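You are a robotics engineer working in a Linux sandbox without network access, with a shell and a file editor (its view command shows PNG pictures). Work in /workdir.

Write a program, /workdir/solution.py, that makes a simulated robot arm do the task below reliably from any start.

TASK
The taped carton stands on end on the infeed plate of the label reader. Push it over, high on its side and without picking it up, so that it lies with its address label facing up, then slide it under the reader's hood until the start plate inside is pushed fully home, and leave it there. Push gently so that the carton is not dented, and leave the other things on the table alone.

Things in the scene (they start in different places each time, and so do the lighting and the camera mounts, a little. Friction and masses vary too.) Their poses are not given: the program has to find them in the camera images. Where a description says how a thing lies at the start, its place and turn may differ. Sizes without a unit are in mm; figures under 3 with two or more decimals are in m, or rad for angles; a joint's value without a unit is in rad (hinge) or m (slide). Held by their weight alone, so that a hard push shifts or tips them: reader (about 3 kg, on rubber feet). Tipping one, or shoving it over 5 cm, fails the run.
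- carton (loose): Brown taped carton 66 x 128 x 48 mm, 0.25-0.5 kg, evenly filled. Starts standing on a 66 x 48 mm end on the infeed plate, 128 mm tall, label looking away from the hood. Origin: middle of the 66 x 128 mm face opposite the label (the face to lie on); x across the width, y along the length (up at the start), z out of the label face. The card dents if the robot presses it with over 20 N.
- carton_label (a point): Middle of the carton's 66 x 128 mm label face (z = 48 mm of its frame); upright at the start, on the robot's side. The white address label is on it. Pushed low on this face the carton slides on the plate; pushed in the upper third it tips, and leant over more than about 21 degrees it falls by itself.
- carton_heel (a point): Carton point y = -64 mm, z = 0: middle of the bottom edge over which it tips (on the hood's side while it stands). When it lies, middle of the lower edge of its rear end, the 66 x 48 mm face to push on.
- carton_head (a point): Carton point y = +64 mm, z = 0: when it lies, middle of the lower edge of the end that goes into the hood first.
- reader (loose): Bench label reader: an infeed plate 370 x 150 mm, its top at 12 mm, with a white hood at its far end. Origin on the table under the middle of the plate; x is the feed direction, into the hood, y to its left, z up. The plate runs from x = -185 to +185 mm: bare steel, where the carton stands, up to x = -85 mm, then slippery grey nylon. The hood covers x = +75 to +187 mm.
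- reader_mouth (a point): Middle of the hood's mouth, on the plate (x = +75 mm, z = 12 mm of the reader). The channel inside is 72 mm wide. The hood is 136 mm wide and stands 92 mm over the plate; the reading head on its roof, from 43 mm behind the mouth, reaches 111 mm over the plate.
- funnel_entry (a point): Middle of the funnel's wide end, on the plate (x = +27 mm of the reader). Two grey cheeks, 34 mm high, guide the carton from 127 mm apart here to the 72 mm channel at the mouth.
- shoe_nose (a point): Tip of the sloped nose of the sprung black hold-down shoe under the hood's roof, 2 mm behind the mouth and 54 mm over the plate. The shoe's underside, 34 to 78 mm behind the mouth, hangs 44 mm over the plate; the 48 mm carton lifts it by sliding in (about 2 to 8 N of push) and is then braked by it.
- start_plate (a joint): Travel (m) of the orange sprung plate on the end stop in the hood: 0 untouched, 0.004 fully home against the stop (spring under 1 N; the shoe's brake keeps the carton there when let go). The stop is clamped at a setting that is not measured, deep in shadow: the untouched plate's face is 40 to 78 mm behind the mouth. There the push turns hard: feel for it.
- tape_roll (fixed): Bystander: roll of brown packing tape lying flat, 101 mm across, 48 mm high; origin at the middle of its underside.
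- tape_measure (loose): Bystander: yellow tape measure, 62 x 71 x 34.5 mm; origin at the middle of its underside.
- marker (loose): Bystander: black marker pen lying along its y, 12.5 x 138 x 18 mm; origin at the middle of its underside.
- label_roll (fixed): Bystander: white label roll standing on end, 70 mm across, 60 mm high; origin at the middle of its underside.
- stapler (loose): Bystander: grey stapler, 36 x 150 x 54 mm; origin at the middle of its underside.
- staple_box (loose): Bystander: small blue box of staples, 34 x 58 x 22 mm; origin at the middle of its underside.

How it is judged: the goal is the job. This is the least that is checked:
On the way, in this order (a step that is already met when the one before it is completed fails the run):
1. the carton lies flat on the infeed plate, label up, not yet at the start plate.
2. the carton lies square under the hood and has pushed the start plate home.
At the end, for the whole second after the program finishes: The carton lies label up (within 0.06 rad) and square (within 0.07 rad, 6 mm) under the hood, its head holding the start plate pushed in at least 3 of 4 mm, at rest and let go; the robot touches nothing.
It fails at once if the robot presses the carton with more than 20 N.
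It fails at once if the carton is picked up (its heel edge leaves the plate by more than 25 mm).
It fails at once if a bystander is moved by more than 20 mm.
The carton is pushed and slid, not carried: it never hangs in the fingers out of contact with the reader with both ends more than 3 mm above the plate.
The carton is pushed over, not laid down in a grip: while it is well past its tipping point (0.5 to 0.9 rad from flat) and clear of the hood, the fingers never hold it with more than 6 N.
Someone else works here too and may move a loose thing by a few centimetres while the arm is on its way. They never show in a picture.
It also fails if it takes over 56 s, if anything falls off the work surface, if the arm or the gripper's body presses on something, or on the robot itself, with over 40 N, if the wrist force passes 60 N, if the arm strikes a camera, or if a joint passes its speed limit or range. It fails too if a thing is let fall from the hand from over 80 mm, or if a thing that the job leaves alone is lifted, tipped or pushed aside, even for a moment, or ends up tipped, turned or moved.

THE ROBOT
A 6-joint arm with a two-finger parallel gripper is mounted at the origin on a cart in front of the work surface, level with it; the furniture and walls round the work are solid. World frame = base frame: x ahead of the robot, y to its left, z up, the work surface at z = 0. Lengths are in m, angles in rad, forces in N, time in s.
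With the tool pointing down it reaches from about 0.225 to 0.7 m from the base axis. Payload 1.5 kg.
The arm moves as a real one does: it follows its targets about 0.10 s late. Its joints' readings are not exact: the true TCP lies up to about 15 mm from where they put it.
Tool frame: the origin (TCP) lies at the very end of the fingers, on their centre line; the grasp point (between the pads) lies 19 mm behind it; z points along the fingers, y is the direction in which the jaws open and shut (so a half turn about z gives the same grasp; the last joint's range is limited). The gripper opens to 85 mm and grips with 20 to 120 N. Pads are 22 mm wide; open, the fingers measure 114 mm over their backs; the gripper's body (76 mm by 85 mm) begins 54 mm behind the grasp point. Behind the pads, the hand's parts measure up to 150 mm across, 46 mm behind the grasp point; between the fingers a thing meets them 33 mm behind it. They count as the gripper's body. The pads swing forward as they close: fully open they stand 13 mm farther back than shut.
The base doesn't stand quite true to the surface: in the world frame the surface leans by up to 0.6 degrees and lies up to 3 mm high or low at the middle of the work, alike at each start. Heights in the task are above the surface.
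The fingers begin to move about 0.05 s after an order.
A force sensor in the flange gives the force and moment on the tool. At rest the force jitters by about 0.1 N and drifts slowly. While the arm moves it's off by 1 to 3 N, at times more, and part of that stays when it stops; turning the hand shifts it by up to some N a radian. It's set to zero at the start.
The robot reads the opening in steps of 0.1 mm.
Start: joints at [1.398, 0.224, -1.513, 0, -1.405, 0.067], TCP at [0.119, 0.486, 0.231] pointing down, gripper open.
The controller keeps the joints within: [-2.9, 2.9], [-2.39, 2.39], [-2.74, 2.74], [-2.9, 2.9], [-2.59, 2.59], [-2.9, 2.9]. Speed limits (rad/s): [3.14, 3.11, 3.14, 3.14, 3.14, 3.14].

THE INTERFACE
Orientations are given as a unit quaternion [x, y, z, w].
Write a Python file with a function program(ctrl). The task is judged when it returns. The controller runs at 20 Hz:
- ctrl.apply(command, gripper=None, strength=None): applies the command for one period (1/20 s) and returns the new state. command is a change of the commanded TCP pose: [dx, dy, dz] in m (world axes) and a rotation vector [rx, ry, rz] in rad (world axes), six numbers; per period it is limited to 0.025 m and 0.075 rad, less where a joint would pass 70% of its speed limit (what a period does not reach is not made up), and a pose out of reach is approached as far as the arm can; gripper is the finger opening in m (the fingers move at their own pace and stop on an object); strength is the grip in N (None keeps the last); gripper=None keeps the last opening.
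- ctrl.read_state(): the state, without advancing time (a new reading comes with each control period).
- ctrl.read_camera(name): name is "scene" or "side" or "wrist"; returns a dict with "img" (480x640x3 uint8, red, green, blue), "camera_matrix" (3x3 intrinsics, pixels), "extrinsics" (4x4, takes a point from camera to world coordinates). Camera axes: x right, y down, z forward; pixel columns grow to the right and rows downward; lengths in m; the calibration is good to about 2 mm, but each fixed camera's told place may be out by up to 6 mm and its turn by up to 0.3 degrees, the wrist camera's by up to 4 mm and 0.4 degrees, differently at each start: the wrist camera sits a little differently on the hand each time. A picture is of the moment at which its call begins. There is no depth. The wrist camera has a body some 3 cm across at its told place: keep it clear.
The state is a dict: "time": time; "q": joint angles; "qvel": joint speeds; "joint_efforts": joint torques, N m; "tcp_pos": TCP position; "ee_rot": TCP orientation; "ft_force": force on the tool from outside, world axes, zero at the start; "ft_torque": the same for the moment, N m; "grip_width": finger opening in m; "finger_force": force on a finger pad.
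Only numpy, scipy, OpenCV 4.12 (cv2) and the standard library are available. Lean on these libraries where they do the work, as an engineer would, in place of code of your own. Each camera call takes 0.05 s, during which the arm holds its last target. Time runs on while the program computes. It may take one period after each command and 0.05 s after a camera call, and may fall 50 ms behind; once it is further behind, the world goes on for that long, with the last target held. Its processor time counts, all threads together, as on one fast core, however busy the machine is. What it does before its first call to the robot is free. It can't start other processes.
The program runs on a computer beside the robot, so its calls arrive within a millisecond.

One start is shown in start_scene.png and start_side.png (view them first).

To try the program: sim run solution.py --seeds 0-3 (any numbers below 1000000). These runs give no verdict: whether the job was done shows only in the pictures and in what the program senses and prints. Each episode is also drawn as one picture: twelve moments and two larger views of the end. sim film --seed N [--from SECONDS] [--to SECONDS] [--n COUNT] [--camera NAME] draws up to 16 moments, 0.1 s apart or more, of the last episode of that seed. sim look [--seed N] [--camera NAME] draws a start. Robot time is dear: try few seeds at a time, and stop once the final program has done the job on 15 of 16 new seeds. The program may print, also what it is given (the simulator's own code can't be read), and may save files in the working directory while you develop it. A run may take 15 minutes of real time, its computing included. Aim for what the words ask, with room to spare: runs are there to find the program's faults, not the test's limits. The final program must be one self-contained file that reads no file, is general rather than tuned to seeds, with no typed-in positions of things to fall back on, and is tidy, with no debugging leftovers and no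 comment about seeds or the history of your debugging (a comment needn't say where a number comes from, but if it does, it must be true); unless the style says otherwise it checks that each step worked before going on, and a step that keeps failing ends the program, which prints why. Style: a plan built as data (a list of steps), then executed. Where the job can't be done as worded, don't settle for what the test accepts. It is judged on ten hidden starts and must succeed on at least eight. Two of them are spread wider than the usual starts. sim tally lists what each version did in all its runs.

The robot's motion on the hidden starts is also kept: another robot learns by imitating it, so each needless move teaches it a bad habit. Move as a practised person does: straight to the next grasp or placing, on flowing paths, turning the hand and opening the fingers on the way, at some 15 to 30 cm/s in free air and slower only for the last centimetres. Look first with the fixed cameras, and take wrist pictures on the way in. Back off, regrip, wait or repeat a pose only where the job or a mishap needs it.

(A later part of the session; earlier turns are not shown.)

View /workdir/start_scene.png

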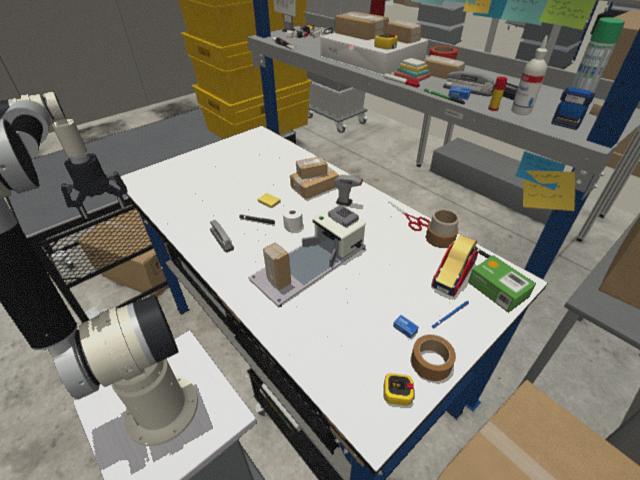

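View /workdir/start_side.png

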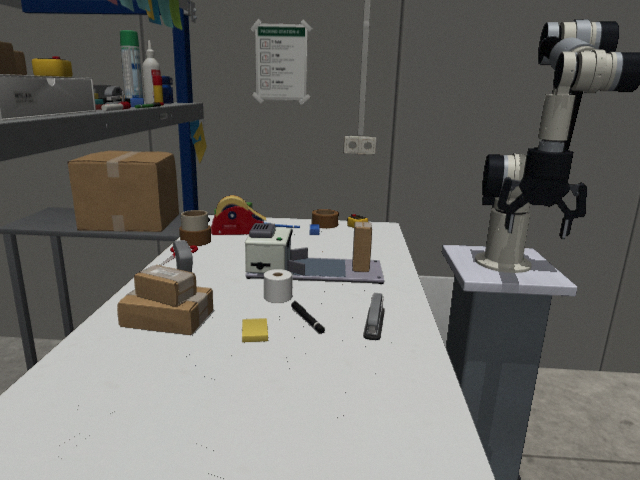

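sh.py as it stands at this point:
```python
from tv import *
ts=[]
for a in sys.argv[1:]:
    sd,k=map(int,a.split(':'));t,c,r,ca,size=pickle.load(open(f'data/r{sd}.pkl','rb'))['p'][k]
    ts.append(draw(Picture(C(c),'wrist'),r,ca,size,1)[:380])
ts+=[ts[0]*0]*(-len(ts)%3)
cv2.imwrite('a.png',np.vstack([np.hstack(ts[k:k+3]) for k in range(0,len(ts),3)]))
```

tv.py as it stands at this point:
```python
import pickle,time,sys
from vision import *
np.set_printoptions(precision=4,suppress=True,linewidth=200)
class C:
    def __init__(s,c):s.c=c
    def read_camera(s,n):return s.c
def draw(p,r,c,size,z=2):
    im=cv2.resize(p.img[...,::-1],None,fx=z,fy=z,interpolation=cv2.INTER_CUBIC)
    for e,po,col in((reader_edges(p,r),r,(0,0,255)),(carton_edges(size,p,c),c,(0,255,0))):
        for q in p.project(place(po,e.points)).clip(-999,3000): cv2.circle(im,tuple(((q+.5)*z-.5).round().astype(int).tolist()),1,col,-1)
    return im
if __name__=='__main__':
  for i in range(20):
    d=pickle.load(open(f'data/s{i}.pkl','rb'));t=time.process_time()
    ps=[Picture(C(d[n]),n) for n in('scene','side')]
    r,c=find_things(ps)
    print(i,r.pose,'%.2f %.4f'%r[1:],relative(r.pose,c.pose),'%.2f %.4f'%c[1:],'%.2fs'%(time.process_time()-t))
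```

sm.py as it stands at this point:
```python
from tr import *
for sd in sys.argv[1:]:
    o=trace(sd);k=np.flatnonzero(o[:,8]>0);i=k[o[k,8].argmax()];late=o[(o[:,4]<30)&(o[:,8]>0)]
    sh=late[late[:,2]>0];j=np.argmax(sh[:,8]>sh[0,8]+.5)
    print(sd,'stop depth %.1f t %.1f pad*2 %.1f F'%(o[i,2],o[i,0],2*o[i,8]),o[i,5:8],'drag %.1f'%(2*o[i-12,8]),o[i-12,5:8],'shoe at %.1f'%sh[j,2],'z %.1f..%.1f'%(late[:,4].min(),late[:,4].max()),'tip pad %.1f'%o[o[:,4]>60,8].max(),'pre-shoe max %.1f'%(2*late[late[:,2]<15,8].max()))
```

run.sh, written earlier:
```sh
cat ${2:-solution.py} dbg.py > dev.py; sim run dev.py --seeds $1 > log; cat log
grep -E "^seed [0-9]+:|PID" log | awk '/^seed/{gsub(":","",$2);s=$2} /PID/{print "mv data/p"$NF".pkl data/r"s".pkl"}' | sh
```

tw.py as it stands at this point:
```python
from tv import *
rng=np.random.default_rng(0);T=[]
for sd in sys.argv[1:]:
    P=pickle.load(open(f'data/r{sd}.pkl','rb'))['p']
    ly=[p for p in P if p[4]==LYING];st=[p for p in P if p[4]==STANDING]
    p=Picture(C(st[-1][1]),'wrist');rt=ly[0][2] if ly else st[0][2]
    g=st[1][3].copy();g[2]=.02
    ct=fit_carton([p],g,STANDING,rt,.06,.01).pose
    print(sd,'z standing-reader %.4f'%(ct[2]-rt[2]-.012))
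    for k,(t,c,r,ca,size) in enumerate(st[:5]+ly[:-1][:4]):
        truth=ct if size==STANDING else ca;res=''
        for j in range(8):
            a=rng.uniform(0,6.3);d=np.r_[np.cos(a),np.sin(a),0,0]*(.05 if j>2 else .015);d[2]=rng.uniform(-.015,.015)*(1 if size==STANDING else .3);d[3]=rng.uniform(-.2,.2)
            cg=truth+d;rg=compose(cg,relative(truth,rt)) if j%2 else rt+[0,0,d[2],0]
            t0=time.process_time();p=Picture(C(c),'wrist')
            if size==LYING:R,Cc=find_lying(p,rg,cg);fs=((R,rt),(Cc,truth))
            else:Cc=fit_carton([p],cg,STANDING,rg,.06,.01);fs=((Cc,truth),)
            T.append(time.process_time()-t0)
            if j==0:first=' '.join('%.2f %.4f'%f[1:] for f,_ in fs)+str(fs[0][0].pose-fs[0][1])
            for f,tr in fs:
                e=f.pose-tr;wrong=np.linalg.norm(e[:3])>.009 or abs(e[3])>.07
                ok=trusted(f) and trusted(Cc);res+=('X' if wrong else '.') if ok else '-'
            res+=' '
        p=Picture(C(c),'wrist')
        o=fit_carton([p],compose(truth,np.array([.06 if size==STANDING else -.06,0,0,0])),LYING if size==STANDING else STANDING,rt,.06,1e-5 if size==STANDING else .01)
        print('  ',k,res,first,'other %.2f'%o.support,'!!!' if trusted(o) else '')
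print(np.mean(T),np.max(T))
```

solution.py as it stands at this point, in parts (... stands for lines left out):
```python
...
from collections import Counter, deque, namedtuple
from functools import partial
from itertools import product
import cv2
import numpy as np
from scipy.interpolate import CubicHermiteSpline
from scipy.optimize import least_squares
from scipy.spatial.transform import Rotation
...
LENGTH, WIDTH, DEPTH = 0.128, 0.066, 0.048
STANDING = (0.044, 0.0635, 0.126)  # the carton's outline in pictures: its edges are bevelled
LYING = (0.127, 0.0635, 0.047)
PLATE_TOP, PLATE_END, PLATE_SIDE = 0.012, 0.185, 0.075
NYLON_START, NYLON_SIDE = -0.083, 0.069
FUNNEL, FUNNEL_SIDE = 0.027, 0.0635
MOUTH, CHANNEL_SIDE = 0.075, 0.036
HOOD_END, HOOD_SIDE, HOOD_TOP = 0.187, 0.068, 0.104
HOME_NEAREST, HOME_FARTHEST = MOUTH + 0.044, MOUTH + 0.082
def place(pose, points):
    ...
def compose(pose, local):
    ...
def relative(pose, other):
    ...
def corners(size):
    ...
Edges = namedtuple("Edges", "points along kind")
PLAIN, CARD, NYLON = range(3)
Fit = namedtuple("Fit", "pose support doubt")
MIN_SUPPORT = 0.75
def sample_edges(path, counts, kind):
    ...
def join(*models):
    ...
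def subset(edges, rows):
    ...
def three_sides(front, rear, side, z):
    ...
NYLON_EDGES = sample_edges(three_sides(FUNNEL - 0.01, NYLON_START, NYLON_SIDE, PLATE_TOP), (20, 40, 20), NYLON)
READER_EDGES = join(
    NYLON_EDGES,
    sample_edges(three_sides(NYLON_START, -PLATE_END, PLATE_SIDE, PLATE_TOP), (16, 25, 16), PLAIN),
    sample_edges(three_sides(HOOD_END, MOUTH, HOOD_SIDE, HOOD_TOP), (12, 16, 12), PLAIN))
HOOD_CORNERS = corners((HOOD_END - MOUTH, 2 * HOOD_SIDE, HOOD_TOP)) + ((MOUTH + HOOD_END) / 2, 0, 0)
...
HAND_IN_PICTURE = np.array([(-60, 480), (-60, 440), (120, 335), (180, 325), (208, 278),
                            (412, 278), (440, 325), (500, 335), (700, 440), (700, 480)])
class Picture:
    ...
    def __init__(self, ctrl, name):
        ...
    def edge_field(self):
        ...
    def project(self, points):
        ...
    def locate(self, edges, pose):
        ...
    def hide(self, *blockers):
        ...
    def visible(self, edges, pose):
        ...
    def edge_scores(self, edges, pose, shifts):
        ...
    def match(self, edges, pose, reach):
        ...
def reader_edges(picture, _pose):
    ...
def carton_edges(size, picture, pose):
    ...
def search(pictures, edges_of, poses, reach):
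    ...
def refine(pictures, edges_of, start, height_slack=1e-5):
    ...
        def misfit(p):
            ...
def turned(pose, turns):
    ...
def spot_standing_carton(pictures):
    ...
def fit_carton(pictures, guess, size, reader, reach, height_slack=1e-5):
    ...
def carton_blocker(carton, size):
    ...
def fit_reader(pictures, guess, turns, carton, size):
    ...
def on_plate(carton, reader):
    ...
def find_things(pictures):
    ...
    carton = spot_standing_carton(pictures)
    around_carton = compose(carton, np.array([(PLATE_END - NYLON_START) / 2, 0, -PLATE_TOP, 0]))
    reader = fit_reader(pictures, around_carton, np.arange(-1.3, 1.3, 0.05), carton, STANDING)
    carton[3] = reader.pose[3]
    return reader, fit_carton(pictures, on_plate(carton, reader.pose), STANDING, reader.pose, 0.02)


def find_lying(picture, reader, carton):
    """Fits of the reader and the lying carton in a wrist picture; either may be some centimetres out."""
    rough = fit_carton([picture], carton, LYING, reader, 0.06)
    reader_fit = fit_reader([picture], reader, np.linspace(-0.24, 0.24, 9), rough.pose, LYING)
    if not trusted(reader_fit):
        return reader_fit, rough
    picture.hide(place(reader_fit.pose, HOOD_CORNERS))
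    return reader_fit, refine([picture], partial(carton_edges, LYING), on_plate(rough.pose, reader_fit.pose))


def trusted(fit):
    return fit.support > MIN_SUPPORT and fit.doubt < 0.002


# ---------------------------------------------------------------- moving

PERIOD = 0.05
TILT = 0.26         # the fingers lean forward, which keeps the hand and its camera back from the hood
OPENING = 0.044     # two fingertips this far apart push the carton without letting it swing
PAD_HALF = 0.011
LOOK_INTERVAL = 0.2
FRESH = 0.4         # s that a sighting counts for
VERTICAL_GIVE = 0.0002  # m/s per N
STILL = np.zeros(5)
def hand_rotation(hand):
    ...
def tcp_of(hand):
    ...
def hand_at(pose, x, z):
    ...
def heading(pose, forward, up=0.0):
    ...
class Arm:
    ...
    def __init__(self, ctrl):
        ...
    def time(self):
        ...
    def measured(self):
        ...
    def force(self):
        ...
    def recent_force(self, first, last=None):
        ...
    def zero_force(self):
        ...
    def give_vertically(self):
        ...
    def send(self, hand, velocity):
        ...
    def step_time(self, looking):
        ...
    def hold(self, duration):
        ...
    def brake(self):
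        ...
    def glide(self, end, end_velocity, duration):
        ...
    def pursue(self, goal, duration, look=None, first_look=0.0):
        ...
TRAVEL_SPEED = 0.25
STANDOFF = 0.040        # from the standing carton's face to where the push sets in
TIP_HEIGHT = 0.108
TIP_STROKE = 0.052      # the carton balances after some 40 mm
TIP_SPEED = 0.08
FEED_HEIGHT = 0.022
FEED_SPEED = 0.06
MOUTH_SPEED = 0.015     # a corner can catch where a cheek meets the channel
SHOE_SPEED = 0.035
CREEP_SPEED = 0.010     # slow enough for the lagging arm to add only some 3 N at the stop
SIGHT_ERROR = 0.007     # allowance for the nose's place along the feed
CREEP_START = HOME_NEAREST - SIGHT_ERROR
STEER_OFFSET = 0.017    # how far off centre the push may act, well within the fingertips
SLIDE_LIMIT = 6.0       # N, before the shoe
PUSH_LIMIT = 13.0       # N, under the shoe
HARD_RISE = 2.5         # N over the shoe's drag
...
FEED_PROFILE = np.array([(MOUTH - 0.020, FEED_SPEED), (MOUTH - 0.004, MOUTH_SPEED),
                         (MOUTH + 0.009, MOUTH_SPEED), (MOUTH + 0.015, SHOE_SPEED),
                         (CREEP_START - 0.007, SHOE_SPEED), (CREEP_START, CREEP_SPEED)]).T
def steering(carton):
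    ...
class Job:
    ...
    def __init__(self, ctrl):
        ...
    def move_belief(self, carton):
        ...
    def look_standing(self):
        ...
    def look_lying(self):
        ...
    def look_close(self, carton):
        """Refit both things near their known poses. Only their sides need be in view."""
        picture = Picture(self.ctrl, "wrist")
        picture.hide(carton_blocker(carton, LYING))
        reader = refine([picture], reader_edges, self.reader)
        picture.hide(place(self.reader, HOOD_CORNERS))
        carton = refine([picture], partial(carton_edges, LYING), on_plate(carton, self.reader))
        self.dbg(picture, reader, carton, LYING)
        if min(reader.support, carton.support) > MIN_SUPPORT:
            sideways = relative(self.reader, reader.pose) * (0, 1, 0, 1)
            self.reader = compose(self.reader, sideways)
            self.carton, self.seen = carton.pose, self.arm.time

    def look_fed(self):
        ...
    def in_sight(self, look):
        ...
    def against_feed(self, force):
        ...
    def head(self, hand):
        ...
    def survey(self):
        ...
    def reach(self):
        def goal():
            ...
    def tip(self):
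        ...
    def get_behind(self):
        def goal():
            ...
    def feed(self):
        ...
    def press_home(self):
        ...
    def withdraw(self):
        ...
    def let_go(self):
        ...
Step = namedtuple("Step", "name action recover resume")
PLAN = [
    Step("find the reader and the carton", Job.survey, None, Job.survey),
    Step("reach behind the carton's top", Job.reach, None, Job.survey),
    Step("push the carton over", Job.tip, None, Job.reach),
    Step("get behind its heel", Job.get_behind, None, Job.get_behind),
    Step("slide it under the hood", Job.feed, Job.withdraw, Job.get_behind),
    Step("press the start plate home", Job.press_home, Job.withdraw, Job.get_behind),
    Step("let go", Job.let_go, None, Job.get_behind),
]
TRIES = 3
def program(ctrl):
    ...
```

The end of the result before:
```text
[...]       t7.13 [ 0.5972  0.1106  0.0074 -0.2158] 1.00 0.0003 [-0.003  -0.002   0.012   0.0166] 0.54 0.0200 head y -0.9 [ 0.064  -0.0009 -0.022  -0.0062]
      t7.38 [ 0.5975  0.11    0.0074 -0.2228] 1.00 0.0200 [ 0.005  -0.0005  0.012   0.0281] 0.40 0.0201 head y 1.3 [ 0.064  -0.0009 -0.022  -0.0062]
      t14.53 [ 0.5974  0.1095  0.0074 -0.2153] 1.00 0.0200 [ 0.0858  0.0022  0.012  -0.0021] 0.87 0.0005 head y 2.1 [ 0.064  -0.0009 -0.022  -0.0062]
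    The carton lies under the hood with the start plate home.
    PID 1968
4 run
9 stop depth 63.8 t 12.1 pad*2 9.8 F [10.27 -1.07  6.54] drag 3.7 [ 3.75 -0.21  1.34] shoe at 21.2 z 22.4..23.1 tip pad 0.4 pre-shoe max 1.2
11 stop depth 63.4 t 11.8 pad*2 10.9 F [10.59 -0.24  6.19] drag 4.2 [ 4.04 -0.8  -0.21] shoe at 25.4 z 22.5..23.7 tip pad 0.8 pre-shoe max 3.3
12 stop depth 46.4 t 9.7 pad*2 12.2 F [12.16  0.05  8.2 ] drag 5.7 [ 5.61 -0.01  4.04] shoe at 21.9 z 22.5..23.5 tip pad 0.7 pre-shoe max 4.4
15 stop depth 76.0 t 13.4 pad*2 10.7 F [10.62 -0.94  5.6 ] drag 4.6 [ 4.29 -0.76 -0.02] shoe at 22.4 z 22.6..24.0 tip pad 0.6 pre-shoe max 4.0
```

```bash
cd /workdir; cat > tr2.py <<'E'
import pickle,sys
from solution import *
np.set_printoptions(precision=2,suppress=True,linewidth=200)
L=pickle.load(open(f'data/r{sys.argv[1]}.pkl','rb'))
for st,h,r,z in L['s']:
    if not float(sys.argv[2])<st['time']<float(sys.argv[3]):continue
    a=Rotation.from_quat(st['ee_rot']).apply([1,0,0]);m=np.r_[st['tcp_pos']+PAD_HALF*a,np.arctan2(a[1],a[0])]
    f=lambda p:(lambda q:np.r_[q[0]+LENGTH-MOUTH,q[1],q[3],q[1]+LENGTH*q[3]]*1e3)(relative(r,p[:4]))
    print('%.2f'%st['time'],f(h),f(m),st['ft_force']-z)
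E
python3 tr2.py 9 6.2 9; python3 sh.py 11:10 11:11 11:12 15:12 15:13 15:14
```

View /workdir/a.png

```text
6.21 [-55.08   7.07  82.15  17.59] [-60.69   5.04  78.96  15.14] [ 0.24  0.24 -0.41]
6.26 [-52.6    7.27  82.15  17.79] [-56.94   5.42  78.62  15.48] [ 0.28  0.24 -0.04]
6.31 [-49.85   7.5   82.15  18.02] [-53.57   5.95  78.65  16.01] [-0.1   0.02  0.31]
6.36 [-46.85   8.89  60.79  16.68] [-50.37   6.57  76.41  16.35] [-0.11  0.01 -0.14]
6.41 [-43.85  10.08  40.95  15.33] [-47.6    7.71  63.18  15.8 ] [-1.6  -0.05 -0.14]
6.46 [-40.85  11.08  22.57  13.97] [-44.93   8.89  47.67  15.  ] [-1.01 -0.51  1.02]
6.51 [-37.85  11.9    5.59  12.62] [-42.    10.18  31.01  14.14] [-0.24  0.48  0.87]
6.56 [-33.35  12.87 -17.88  10.58] [-39.01  11.35  13.59  13.09] [-1.17  0.6   0.57]
6.66 [-28.86  13.78 -40.9    8.55] [-32.69  13.2  -14.94  11.29] [-1.1   0.32  0.96]
6.71 [-25.86  14.15 -54.98   7.11] [-30.38  13.72 -31.77   9.66] [-1.66  0.06  0.68]
6.76 [-22.86  14.36 -67.73   5.69] [-27.4   14.26 -47.11   8.23] [-1.21 -0.06  0.38]
6.81 [-18.36  14.43 -84.92   3.56] [-24.13  14.71 -61.49   6.84] [-1.81 -0.21  1.1 ]
6.91 [-14.2   13.95 -97.     1.53] [-17.7   15.06 -84.83   4.2 ] [-0.87  0.1   0.77]
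6.96 [-12.02  13.23 -95.79   0.97] [-15.79  14.81 -92.49   2.97] [-1.86 -0.23  1.13]
7.01 [-10.14  12.6  -93.7    0.61] [-13.49  14.42 -95.17   2.24] [-2.15 -0.08  0.82]
7.06 [ -7.72  11.8  -90.16   0.26] [-11.1   14.44 -95.12   2.26] [-1.28 -0.41  0.67]
7.16 [ -5.83  11.06 -84.     0.3 ] [ -7.32  14.46 -85.62   3.5 ] [-0.81 -0.14 -0.07]
7.21 [ -4.82  10.72 -81.78   0.25] [ -6.35  13.89 -81.12   3.51] [-1.32 -0.01  0.47]
7.26 [ -3.96  10.44 -79.83   0.22] [ -5.26  12.96 -77.43   3.05] [-1.54  0.19  0.13]
7.31 [ -2.83  10.06 -77.25   0.18] [ -4.21  12.3  -76.11   2.56] [-1.51 -0.02  0.16]
7.41 [ -1.7    9.77 -75.39   0.12] [ -2.58  11.26 -75.09   1.65] [-1.27  0.38  0.38]
7.46 [ -0.95   9.51 -73.95   0.05] [ -2.1   10.82 -74.18   1.32] [-1.46  0.65  0.59]
7.51 [ -0.2    9.26 -72.46  -0.01] [ -1.43  10.39 -73.28   1.01] [-1.7   0.22  0.4 ]
7.56 [  0.55   9.01 -70.92  -0.07] [ -0.62   9.98 -72.23   0.74] [-1.59  0.25  0.5 ]
7.61 [  1.3    8.75 -69.34  -0.12] [  0.17   9.6  -71.08   0.51] [-1.38  0.32  0.65]
7.66 [  2.05   8.5  -67.72  -0.17] [  0.91   9.27 -69.82   0.33] [-1.79  0.07  0.78]
7.71 [  2.8    8.25 -66.07  -0.21] [  1.65   8.96 -68.43   0.2 ] [-1.3   0.58  0.81]
7.76 [  3.55   7.99 -64.38  -0.25] [  2.39   8.66 -66.95   0.09] [-1.3   0.42  0.79]
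7.81 [  4.3    7.74 -62.66  -0.28] [  3.15   8.39 -65.39   0.02] [-1.79 -0.02  0.71]
7.86 [  5.05   7.49 -60.92  -0.31] [  3.9    8.12 -63.78  -0.05] [-1.54 -0.    0.4 ]
7.91 [  5.8    7.23 -59.16  -0.34] [  4.65   7.86 -62.11  -0.09] [-1.65  0.15  0.42]
7.96 [  6.55   6.98 -57.37  -0.36] [  5.39   7.6  -60.41  -0.13] [-1.36  0.36  1.4 ]
8.01 [  7.3    6.72 -55.56  -0.39] [  6.13   7.36 -58.65  -0.15] [-1.53 -0.03  0.86]
8.06 [  8.05   6.47 -53.74  -0.41] [  6.87   7.11 -56.86  -0.17] [-1.48  0.13  0.86]
8.11 [  8.8    6.22 -51.9   -0.43] [  7.61   6.86 -55.07  -0.19] [-1.93 -0.06  0.86]
8.16 [  9.55   5.96 -50.04  -0.44] [  8.36   6.61 -53.24  -0.2 ] [-1.57  0.16  1.07]
8.21 [ 10.39   5.68 -47.94  -0.46] [  9.11   6.37 -51.37  -0.21] [-1.73 -0.13  1.09]
8.26 [ 11.37   5.34 -45.48  -0.48] [  9.88   6.11 -49.34  -0.2 ] [-1.24 -0.23  1.25]
8.31 [ 12.51   4.95 -42.58  -0.5 ] [ 10.74   5.83 -47.04  -0.19] [-1.78  0.11  1.44]
8.36 [ 13.85   4.5  -39.17  -0.52] [ 11.75   5.5  -44.39  -0.18] [-1.96  0.03  0.88]
8.41 [ 15.4    3.97 -35.16  -0.53] [ 12.94   5.11 -41.28  -0.17] [-1.94  0.18  0.54]
8.46 [ 17.15   3.37 -30.61  -0.55] [ 14.34   4.64 -37.68  -0.18] [-1.59  0.    0.51]
8.51 [ 18.9    2.77 -26.04  -0.56] [ 15.96   4.11 -33.59  -0.19] [-1.76  0.11  1.19]
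8.56 [ 20.65   2.17 -21.43  -0.57] [ 17.73   3.51 -29.27  -0.24] [-1.53  0.1   0.88]
8.61 [ 22.4    1.62 -17.18  -0.58] [ 19.52   2.88 -24.85  -0.3 ] [-1.75  0.35  0.91]
8.66 [ 24.15   1.19 -13.85  -0.58] [ 21.23   2.27 -20.59  -0.37] [-2.45  0.26  1.77]
8.71 [ 25.9    0.85 -11.25  -0.59] [ 22.45   1.73 -16.89  -0.43] [-6.01  0.27  5.74]
8.76 [27.65  0.59 -9.22 -0.59] [ 24.03   1.28 -13.78  -0.48] [-5.87 -0.01  4.83]
8.81 [29.4   0.38 -7.64 -0.6 ] [ 25.86   0.93 -11.23  -0.51] [-5.3  -0.28  4.74]
8.86 [31.15  0.22 -6.4  -0.6 ] [27.58  0.66 -9.22 -0.52] [-5.21 -0.67  4.55]
8.91 [32.7   0.11 -5.55 -0.6 ] [29.27  0.45 -7.65 -0.53] [-5.18 -0.65  5.18]
8.96 [33.97  0.04 -4.98 -0.6 ] [30.93  0.29 -6.46 -0.54] [-6.26 -0.38  4.66]
```

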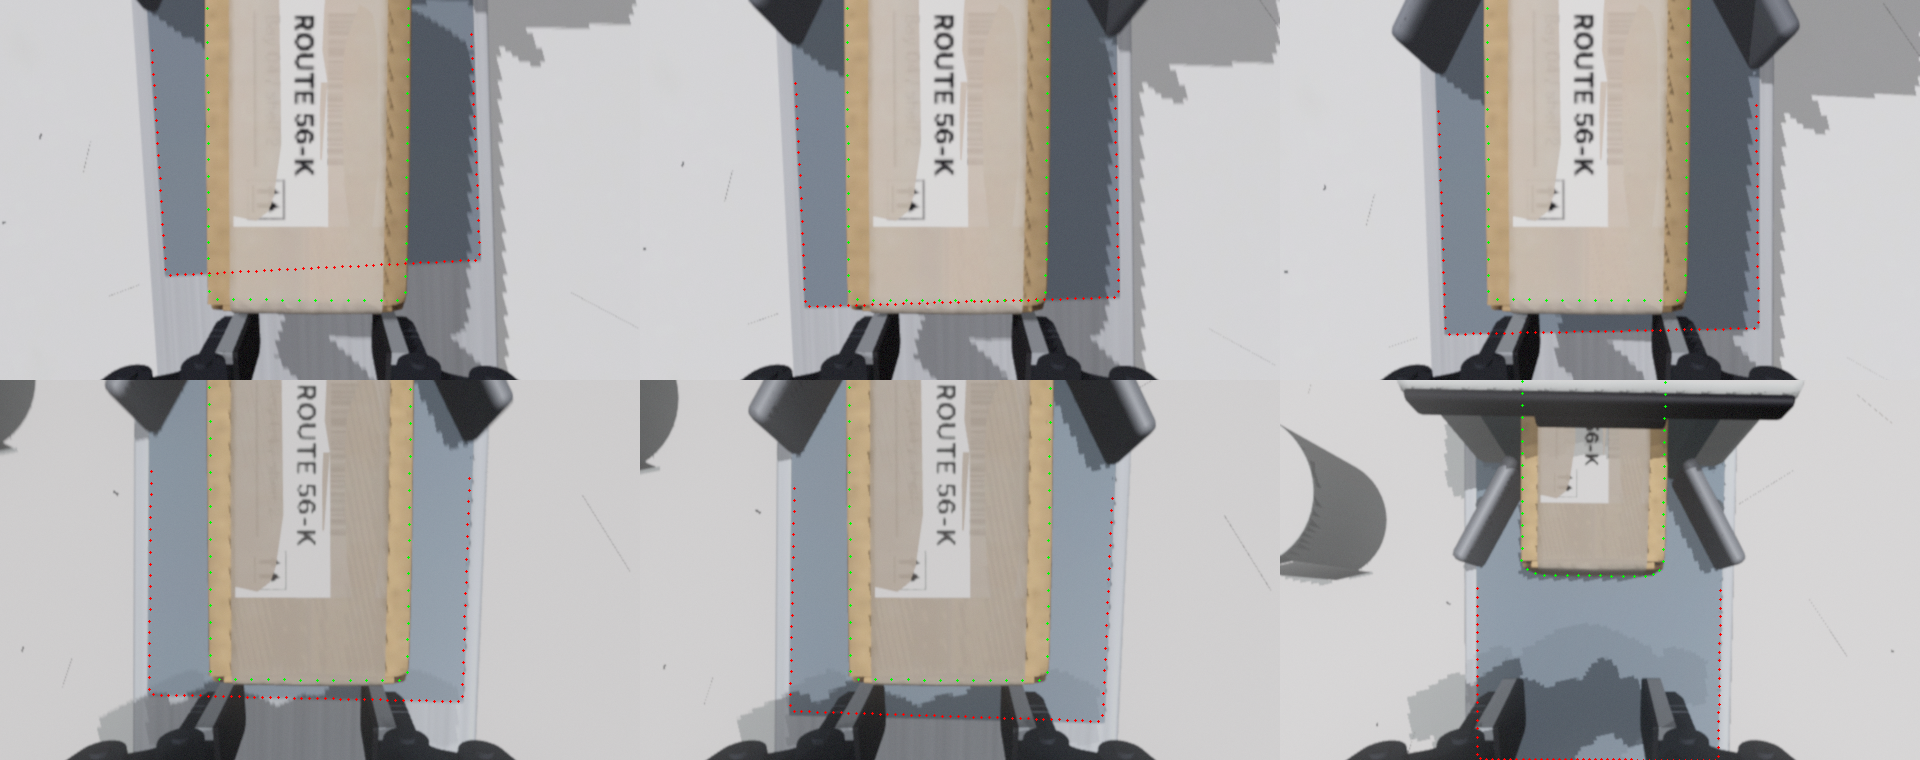

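```bash
cd /workdir; python3 - <<'E'
s=open('vision.py').read()
a=s.index("def find_lying(");b=s.index("def trusted(")
s=s[:a]+'''def refit_lying(picture, reader, carton):
    """The fit of the carton near a known pose; it has no support unless it lies on the plate."""
    picture.hide(place(reader, HOOD_CORNERS))
    fit = refine([picture], partial(carton_edges, LYING), on_plate(carton, reader), 0.003)
    pose = on_plate(fit.pose, reader)
    return Fit(pose, fit.support if abs(fit.pose[2] - pose[2]) < 0.01 else 0.0, fit.doubt)


def find_lying(picture, reader, carton):
    """Fits of the reader and the lying carton in a wrist picture; either may be some centimetres out."""
    rough = fit_carton([picture], carton, LYING, reader, 0.06)
    reader_fit = fit_reader([picture], reader, np.linspace(-0.24, 0.24, 9), rough.pose, LYING)
    return reader_fit, refit_lying(picture, reader_fit.pose, rough.pose)


'''+s[b:]
open('vision.py','w').write(s)
s=open('motion.py').read()
s=s.replace('''        picture.hide(place(self.reader, HOOD_CORNERS))
        carton = refine([picture], partial(carton_edges, LYING), on_plate(carton, self.reader))
''','''        carton = refit_lying(picture, self.reader, carton)
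''').replace("reader = refine([picture], reader_edges, self.reader)","reader = refine([picture], reader_edges, self.reader, 0.003)")
open('motion.py','w').write(s)
E
cat vision.py motion.py > solution.py
export OMP_NUM_THREADS=1 OPENBLAS_NUM_THREADS=1; python3 tw.py 2 3 4 5 6 7 8 10 13 14 16 17 18 19 | grep -vE "^ +[0-9] (\.+ ){8}|^ +[01] (- ){8}|standing"
python3 - <<'E'
from tv import *
for sd in (9,11,12,15):
  for t,c,r,ca,size in pickle.load(open(f'data/r{sd}.pkl','rb'))['p'][-5:]:
    p=Picture(C(c),'wrist');p.hide(carton_blocker(ca,LYING));R=refine([p],reader_edges,r,.003);f=refit_lying(p,r,ca);print(sd,R.pose-r,R.support,f.pose-ca,f.support)
E
cat solution.py - > inj.py <<'E'

_sv,_tip,_st,_wd=Job.survey,Job.tip,steering,Job.withdraw
_n=Counter()
def sv(j):
    r=_sv(j);d=np.array([.03,-.03,0,0]);j.reader=j.reader+d;j.carton=j.carton+d;return r
def tip(j):
    global TIP_STROKE
    TIP_STROKE=.052 if _n['t'] else .025;_n['t']+=1;return _tip(j)
def steering(c): return _st(c-np.array([0,0 if _n['w'] else .008,0,0]))
def wd(j): _n['w']+=1;_wd(j)
m={_sv:sv,_tip:tip,_wd:wd}
PLAN=[Step(*[m.get(x,x) for x in s]) for s in PLAN]
E
sh run.sh 9,14 inj.py | cut -c1-150; python3 sm.py 9 14
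```

```text
   2 . . . . . . - .  1.00 0.0010[ 0.0006 -0.001  -0.0011 -0.033 ] other 0.56 
   2 - . - . . - . .  0.60 0.0065[-0.003   0.0018  0.0192  0.0979] other 0.40 
   3 . . . . . . . -  1.00 0.0004[ 0.     -0.     -0.     -0.0002] other 0.41 
   5 .. .. .. .. -- -- .. ..  1.00 0.0004 1.00 0.0005[ 0.      0.     -0.0001 -0.0003] other 0.31 
   2 . . . . . - . .  1.00 0.0011[ 0.0009  0.001  -0.0021 -0.0184] other 0.67 
   3 . . . . - . . .  1.00 0.0005[ 0.      0.     -0.      0.0002] other 0.59 
   5 .. .. .. -- .. .. .. ..  1.00 0.0004 1.00 0.0005[ 0.0001  0.0001 -0.0007 -0.0015] other 0.38 
   2 - - . . . . . .  1.00 0.0023[-0.0004  0.0018  0.0153  0.0764] other 0.59 
   3 . . . . - . . .  1.00 0.0006[ 0.0011  0.0005  0.0021 -0.0062] other 0.52 
   6 .. .. .. .. .. .. .. --  1.00 0.0004 1.00 0.0005[-0.     -0.     -0.0001 -0.0008] other 0.36 
   5 .. .. .. .. .. -- .. ..  1.00 0.0004 1.00 0.0005[ 0.      0.0002  0.0002 -0.0003] other 0.36 
   5 .. .. .. .. .. .. .. --  1.00 0.0004 1.00 0.0006[ 0.     -0.     -0.0004 -0.0012] other 0.35 
   7 .. .. .. .. .. .. .. --  1.00 0.0003 1.00 0.0004[ 0.0002  0.0001  0.0001 -0.0016] other 0.38 
0.026086195937499983 0.04543560199999952
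9 [0.     0.     0.0003 0.0001] 1.0 [ 0.     -0.0001 -0.      0.001 ] 1.0
9 [ 0.      0.      0.0002 -0.0001] 1.0 [ 0.     -0.     -0.      0.0021] 1.0
9 [-0.      0.      0.0001  0.0008] 1.0 [ 0.     -0.0001 -0.      0.0016] 1.0
9 [-0. -0. -0. -0.] 1.0 [ 0.     -0.0001 -0.      0.0018] 1.0
9 [-0.      0.0001 -0.0009  0.0053] 1.0 [-0.0002 -0.0001 -0.      0.001 ] 1.0
11 [ 0.     -0.      0.0016  0.0003] 1.0 [-0.     -0.0001  0.      0.0007] 1.0
11 [ 0.0001 -0.0001  0.0017 -0.0003] 1.0 [-0.     -0.0001  0.      0.0008] 1.0
11 [ 0.0003 -0.0001  0.0017  0.0001] 1.0 [-0.     -0.0002  0.      0.0008] 1.0
11 [ 0.0005 -0.0002  0.0017 -0.0025] 1.0 [-0.     -0.0002  0.      0.0014] 1.0
11 [-0.     -0.      0.0009 -0.0015] 1.0 [-0.0003 -0.0002  0.      0.0006] 1.0
12 [ 0.     -0.      0.0005 -0.0001] 1.0 [-0.     -0.0001 -0.      0.0005] 1.0
12 [ 0.     -0.      0.0005 -0.0001] 1.0 [-0.     -0.0001 -0.      0.0004] 1.0
12 [ 0.0001 -0.0001  0.0004 -0.0003] 1.0 [-0.     -0.0001 -0.      0.0005] 1.0
12 [ 0.0001 -0.      0.0004  0.0002] 1.0 [-0.     -0.0001 -0.      0.0014] 1.0
12 [ 0.      0.     -0.0005  0.0007] 1.0 [-0.0002 -0.0001 -0.      0.0018] 1.0
15 [ 0.0001 -0.0001  0.002   0.0004] 1.0 [-0.     -0.0001  0.      0.001 ] 1.0
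15 [ 0.0003 -0.0002  0.0021  0.0003] 1.0 [-0.     -0.0001  0.      0.0006] 1.0
15 [ 0.0005 -0.0002  0.0021 -0.0006] 1.0 [-0.     -0.0001  0.      0.0007] 1.0
15 [0.     0.     0.0021 0.0046] 1.0 [-0.     -0.0001  0.      0.0007] 1.0
15 [-0.     -0.      0.0013 -0.0041] 1.0 [-0.0003 -0.0002  0.     -0.0008] 1.0
seed 9: ran (18.2 s, 0.2 s of it while the program computed)
  peaks (forces smoothed over 0.04 s; joint_speed as a share of its limit): {'wrist_N': 13.64, 'joint_speed': 0.27}
  printed:
      t0.05 [ 0.6171  0.0678 -0.0077  0.1407] 0.99 0.0007 [-0.1334  0.0052  0.012  -0.0721] 1.00 0.0008 head y 0.6 None
      t2.50 [ 0.6471  0.0378 -0.0077  0.1407] 0.00 0.0000 [-0.1519  0.0236  0.0211  0.0534] 1.00 0.0027 head y 27.0 None
      t2.75 [ 0.6471  0.0378 -0.0077  0.1407] 0.00 0.0000 [-0.1544  0.025   0.0266  0.0699] 0.95 0.0007 head y 29.5 None
      t3.00 [0.6235 0.0544 0.0069 0.1407] 0.00 0.0000 [-0.1358  0.0062  0.0126  0.0893] 0.97 0.0005 head y 11.9 None
      t3.25 [0.621  0.055  0.0075 0.1407] 0.00 0.0000 [-0.134   0.0055  0.0124  0.0852] 0.97 0.0005 head y 11.0 None
      t4.90 [0.6158 0.0559 0.0054 0.1999] 0.71 0.0009 [-0.0628 -0.0026  0.012   0.0757] 0.08 0.0202 head y 2.2 None
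      t5.35 [0.623  0.0559 0.0097 0.1309] 0.62 0.0005 [-0.1182 -0.0154  0.012   0.1262] 0.47 0.0020 head y -7.3 None
    Could not push the carton over: the carton does not lie flat on the plate.
      t5.70 [0.6203 0.0553 0.008  0.1407] 0.00 0.0000 [-0.1156  0.0067  0.0157  0.0847] 0.90 0.0003 head y 12.2 None
      t5.95 [0.6255 0.0565 0.0117 0.1407] 0.00 0.0000 [-0.1406  0.0044  0.0113  0.0897] 0.86 0.0004 head y 10.2 None
      t6.20 [0.6063 0.0519 0.011  0.1407] 0.00 0.0000 [-0.1199  0.0065  0.0103  0.0881] 1.00 0.0004 head y 12.1 None
      t6.45 [0.6073 0.0522 0.0093 0.1407] 0.00 0.0000 [-0.1203  0.0064  0.0106  0.0827] 1.00 0.0005 head y 11.7 None
      t8.50 [0.619  0.0555 0.008  0.1471] 1.00 0.0004 [-0.039   0.0122  0.012   0.0762] 1.00 0.0006 head y 17.1 None
      t8.75 [0.619  0.0557 0.0082 0.1476] 1.00 0.0004 [-0.038   0.0123  0.012   0.0753] 1.00 0.0005 head y 17.1 None
      t9.00 [0.6189 0.0557 0.0086 0.147 ] 1.00 0.0003 [-0.0381  0.0123  0.012   0.076 ] 1.00 0.0005 head y 17.2 None
      t9.25 [0.6186 0.0557 0.0088 0.1469] 1.00 0.0003 [-0.0388  0.0122  0.012   0.0753] 0.93 0.0004 head y 17.0 None
      t9.85 [0.6184 0.0555 0.0091 0.1465] 1.00 0.0003 [-0.0282  0.0122  0.0118  0.0583] 1.00 0.0200 head y 16.0 [ 0.064  0.    -0.022  0.   ]
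      t10.10 [0.6182 0.0554 0.009  0.146 ] 1.00 0.0003 [-0.0133  0.0107  0.0119  0.0301] 1.00 0.0200 head y 12.7 [ 0.064   0.001  -0.022   0.0036]
      t10.35 [0.6179 0.0554 0.0088 0.1471] 1.00 0.0004 [0.0005 0.0089 0.012  0.0029] 1.00 0.0200 head y 9.1 [ 0.064  0.001 -0.022  0.003]
      t10.60 [0.6186 0.0555 0.0088 0.1467] 1.00 0.0200 [ 0.0063  0.0073  0.012  -0.0184] 1.00 0.0200 head y 6.2 [ 0.064   0.001  -0.022   0.0023]
    Could not slide it under the hood: the carton jammed on its way into the hood.
      t12.00 [0.6184 0.0555 0.0085 0.1471] 1.00 0.0004 [ 0.0109  0.0064  0.0123 -0.0328] 1.00 0.0006 head y 4.3 [ 0.064  -0.0002 -0.022  -0.0155]
      t12.25 [0.6184 0.0555 0.0084 0.1467] 1.00 0.0004 [ 0.0109  0.0064  0.012  -0.033 ] 1.00 0.0006 head y 4.3 [ 0.064  -0.0002 -0.022  -0.0155]
      t12.50 [0.6182 0.0555 0.0082 0.147 ] 1.00 0.0003 [ 0.0108  0.0064  0.012  -0.0323] 1.00 0.0005 head y 4.4 [ 0.064  -0.0002 -0.022  -0.0155]
      t12.75 [0.6182 0.0556 0.0086 0.1467] 1.00 0.0003 [ 0.0099  0.0065  0.012  -0.0322] 0.93 0.0004 head y 4.4 [ 0.064  -0.0002 -0.022  -0.0155]
    Could not slide it under the hood: the carton jammed on its way into the hood.
      t14.40 [0.6183 0.0557 0.0084 0.1472] 1.00 0.0004 [ 0.011   0.0063  0.0121 -0.0295] 1.00 0.0006 head y 4.4 [ 0.064  0.    -0.022  0.   ]
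      t14.65 [0.6182 0.0557 0.0083 0.1471] 1.00 0.0003 [ 0.0109  0.0063  0.012  -0.0281] 1.00 0.0006 head y 4.5 [ 0.064  0.    -0.022  0.   ]
      t14.90 [0.6182 0.0557 0.0082 0.1472] 1.00 0.0003 [ 0.0109  0.0063  0.012  -0.0296] 1.00 0.0005 head y 4.4 [ 0.064  0.    -0.022  0.   ]
      t15.15 [0.6182 0.0556 0.0086 0.1472] 1.00 0.0003 [ 0.0099  0.0063  0.012  -0.0317] 0.93 0.0004 head y 4.3 [ 0.064  0.    -0.022  0.   ]
    Could not slide it under the hood: the carton jammed on its way into the hood.
      t16.80 [0.6183 0.0556 0.0084 0.1469] 1.00 0.0004 [ 0.011   0.0062  0.0122 -0.027 ] 1.00 0.0005 head y 4.4 [ 0.064  0.    -0.022  0.   ]
    Giving up after 3 tries.
    PID 2103
seed 14: ran (19.35 s, 0.2 s of it while the program computed)
  peaks (forces smoothed over 0.04 s; joint_speed as a share of its limit): {'wrist_N': 13.3, 'joint_speed': 0.38}
  printed:
      t0.05 [ 0.5778 -0.057  -0.0012  0.1862] 0.94 0.0007 [-0.1341  0.0026  0.012  -0.12  ] 1.00 0.0007 head y -5.1 None
      t2.90 [ 0.6078 -0.087  -0.0012  0.1862] 0.00 0.0000 [-0.1558  0.0255  0.0187  0.0436] 0.94 0.0008 head y 28.3 None
      t3.15 [ 0.5822 -0.0685  0.0055  0.1862] 0.00 0.0000 [-0.1352  0.0028  0.0121  0.0491] 0.95 0.0006 head y 5.9 None
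      t3.40 [ 0.5811 -0.0685  0.0056  0.1862] 0.00 0.0000 [-0.1353  0.0033  0.0134  0.0457] 1.00 0.0005 head y 6.2 None
      t3.65 [ 0.5798 -0.068   0.007   0.1862] 0.00 0.0000 [-0.1345  0.0026  0.0122  0.0404] 1.00 0.0004 head y 5.2 None
      t5.25 [ 0.6033 -0.0613  0.0068  0.1909] 0.75 0.0006 [-0.0602 -0.0099  0.012   0.0555] 0.22 0.0025 head y -6.3 None
      t5.70 [ 0.617  -0.0583  0.0073  0.1976] 0.73 0.0007 [-0.1594 -0.019   0.012   0.0593] 0.50 0.0013 head y -15.2 None
    Could not push the carton over: the carton does not lie flat on the plate.
      t6.05 [ 0.5794 -0.0681  0.0072  0.1862] 0.00 0.0000 [-0.1191  0.0032  0.0147  0.0418] 0.93 0.0003 head y 5.9 None
      t6.30 [ 0.5818 -0.0675  0.0099  0.1862] 0.00 0.0000 [-0.1373  0.0024  0.0116  0.0452] 0.74 0.0004 head y 5.3 None
      t6.55 [ 0.5818 -0.0675  0.0099  0.1862] 0.00 0.0000 [-0.1375  0.0024  0.0109  0.0471] 1.00 0.0004 head y 5.4 None
      t6.80 [ 0.5663 -0.0711  0.0087  0.1862] 0.00 0.0000 [-0.1214  0.0031  0.0118  0.0457] 1.00 0.0004 head y 6.0 None
      t7.05 [ 0.5665 -0.0711  0.0086  0.1862] 0.00 0.0000 [-0.1211  0.0032  0.0109  0.0397] 1.00 0.0004 head y 5.7 None
      t9.10 [ 0.5788 -0.066   0.0063  0.1891] 1.00 0.0005 [-0.0415  0.0039  0.012   0.0388] 1.00 0.0006 head y 6.4 None
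      t9.35 [ 0.5788 -0.0661  0.0067  0.1886] 0.98 0.0004 [-0.0407  0.0039  0.012   0.0387] 1.00 0.0005 head y 6.4 None
      t9.60 [ 0.5786 -0.0661  0.0072  0.1886] 1.00 0.0003 [-0.0405  0.0039  0.012   0.0389] 1.00 0.0005 head y 6.4 None
      t9.85 [ 0.5785 -0.0661  0.0074  0.1884] 1.00 0.0003 [-0.0411  0.0039  0.012   0.0388] 0.93 0.0004 head y 6.3 None
      t10.45 [ 0.5781 -0.0662  0.0076  0.1883] 0.98 0.0003 [-0.0298  0.0038  0.0118  0.0343] 1.00 0.0200 head y 6.0 [ 0.064 -0.    -0.022  0.   ]
      t10.70 [ 0.578  -0.0663  0.0075  0.1868] 0.92 0.0003 [-0.0154  0.0051  0.0118  0.0312] 1.00 0.0200 head y 7.1 [ 0.064  -0.0004 -0.022  -0.0002]
      t10.95 [ 0.5779 -0.0663  0.0074  0.1869] 0.98 0.0003 [-0.0013  0.0063  0.012   0.028 ] 1.00 0.0200 head y 8.1 [ 0.064  -0.0005 -0.022  -0.0012]
      t11.20 [ 0.5785 -0.0662  0.0074  0.1863] 0.97 0.0200 [0.0057 0.0068 0.0119 0.024 ] 1.00 0.0200 head y 8.3 [ 0.064  -0.0005 -0.022  -0.0004]
    Could not slide it under the hood: the carton jammed on its way into the hood.
      t12.85 [ 0.5783 -0.0661  0.007   0.1873] 0.98 0.0004 [ 0.0116  0.0052  0.0124 -0.0067] 1.00 0.0005 head y 4.7 [ 0.064  -0.0004 -0.022  -0.0005]
      t13.10 [ 0.5783 -0.0661  0.007   0.1871] 0.95 0.0004 [ 0.0116  0.0052  0.012  -0.0063] 1.00 0.0005 head y 4.8 [ 0.064  -0.0004 -0.022  -0.0005]
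      t13.35 [ 0.5781 -0.0661  0.0072  0.187 ] 1.00 0.0003 [ 0.0116  0.0051  0.012  -0.006 ] 1.00 0.0005 head y 4.7 [ 0.064  -0.0004 -0.022  -0.0005]
      t13.60 [ 0.578  -0.0661  0.0075  0.187 ] 1.00 0.0003 [ 0.0111  0.0052  0.012  -0.0066] 0.96 0.0004 head y 4.8 [ 0.064  -0.0004 -0.022  -0.0005]
    Could not slide it under the hood: the carton jammed on its way into the hood.
      t15.40 [ 0.5783 -0.0659  0.007   0.1874] 0.95 0.0004 [ 0.0114  0.0053  0.0126 -0.0099] 1.00 0.0005 head y 4.7 [ 0.064  0.    -0.022  0.   ]
      t15.65 [ 0.5783 -0.066   0.0068  0.1869] 0.98 0.0004 [ 0.0115  0.0054  0.012  -0.0096] 1.00 0.0005 head y 4.8 [ 0.064  0.    -0.022  0.   ]
      t15.90 [ 0.5781 -0.0659  0.0072  0.1874] 1.00 0.0003 [ 0.0114  0.0053  0.012  -0.0091] 1.00 0.0005 head y 4.8 [ 0.064  0.    -0.022  0.   ]
      t16.15 [ 0.578  -0.0661  0.0074  0.1871] 0.98 0.0003 [ 0.0109  0.0054  0.012  -0.0103] 0.96 0.0004 head y 4.8 [ 0.064  0.    -0.022  0.   ]
    Could not slide it under the hood: the carton jammed on its way into the hood.
      t17.95 [ 0.5784 -0.0659  0.0068  0.1872] 0.95 0.0004 [ 0.0113  0.0055  0.0126 -0.0121] 1.00 0.0005 head y 4.7 [ 0.064 -0.    -0.022  0.   ]
    Giving up after 3 tries.
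    PID 2104
seed 9 drawn, picture: /workdir/pics/film_49_9.png
seed 14 drawn, picture: /workdir/pics/film_49_14.png
2 run
9 stop depth 0.7 t 13.3 pad*2 10.0 F [10.27  0.88  9.33] drag 0.0 [-0.1  -0.19  0.78] shoe at 0.6 z 22.2..23.4 tip pad 0.4 pre-shoe max 10.0
14 stop depth 3.4 t 14.3 pad*2 10.5 F [10.07 -0.56  8.61] drag 0.0 [ 0.76 -0.38 -0.17] shoe at 2.5 z 22.3..23.1 tip pad 0.6 pre-shoe max 10.5
```

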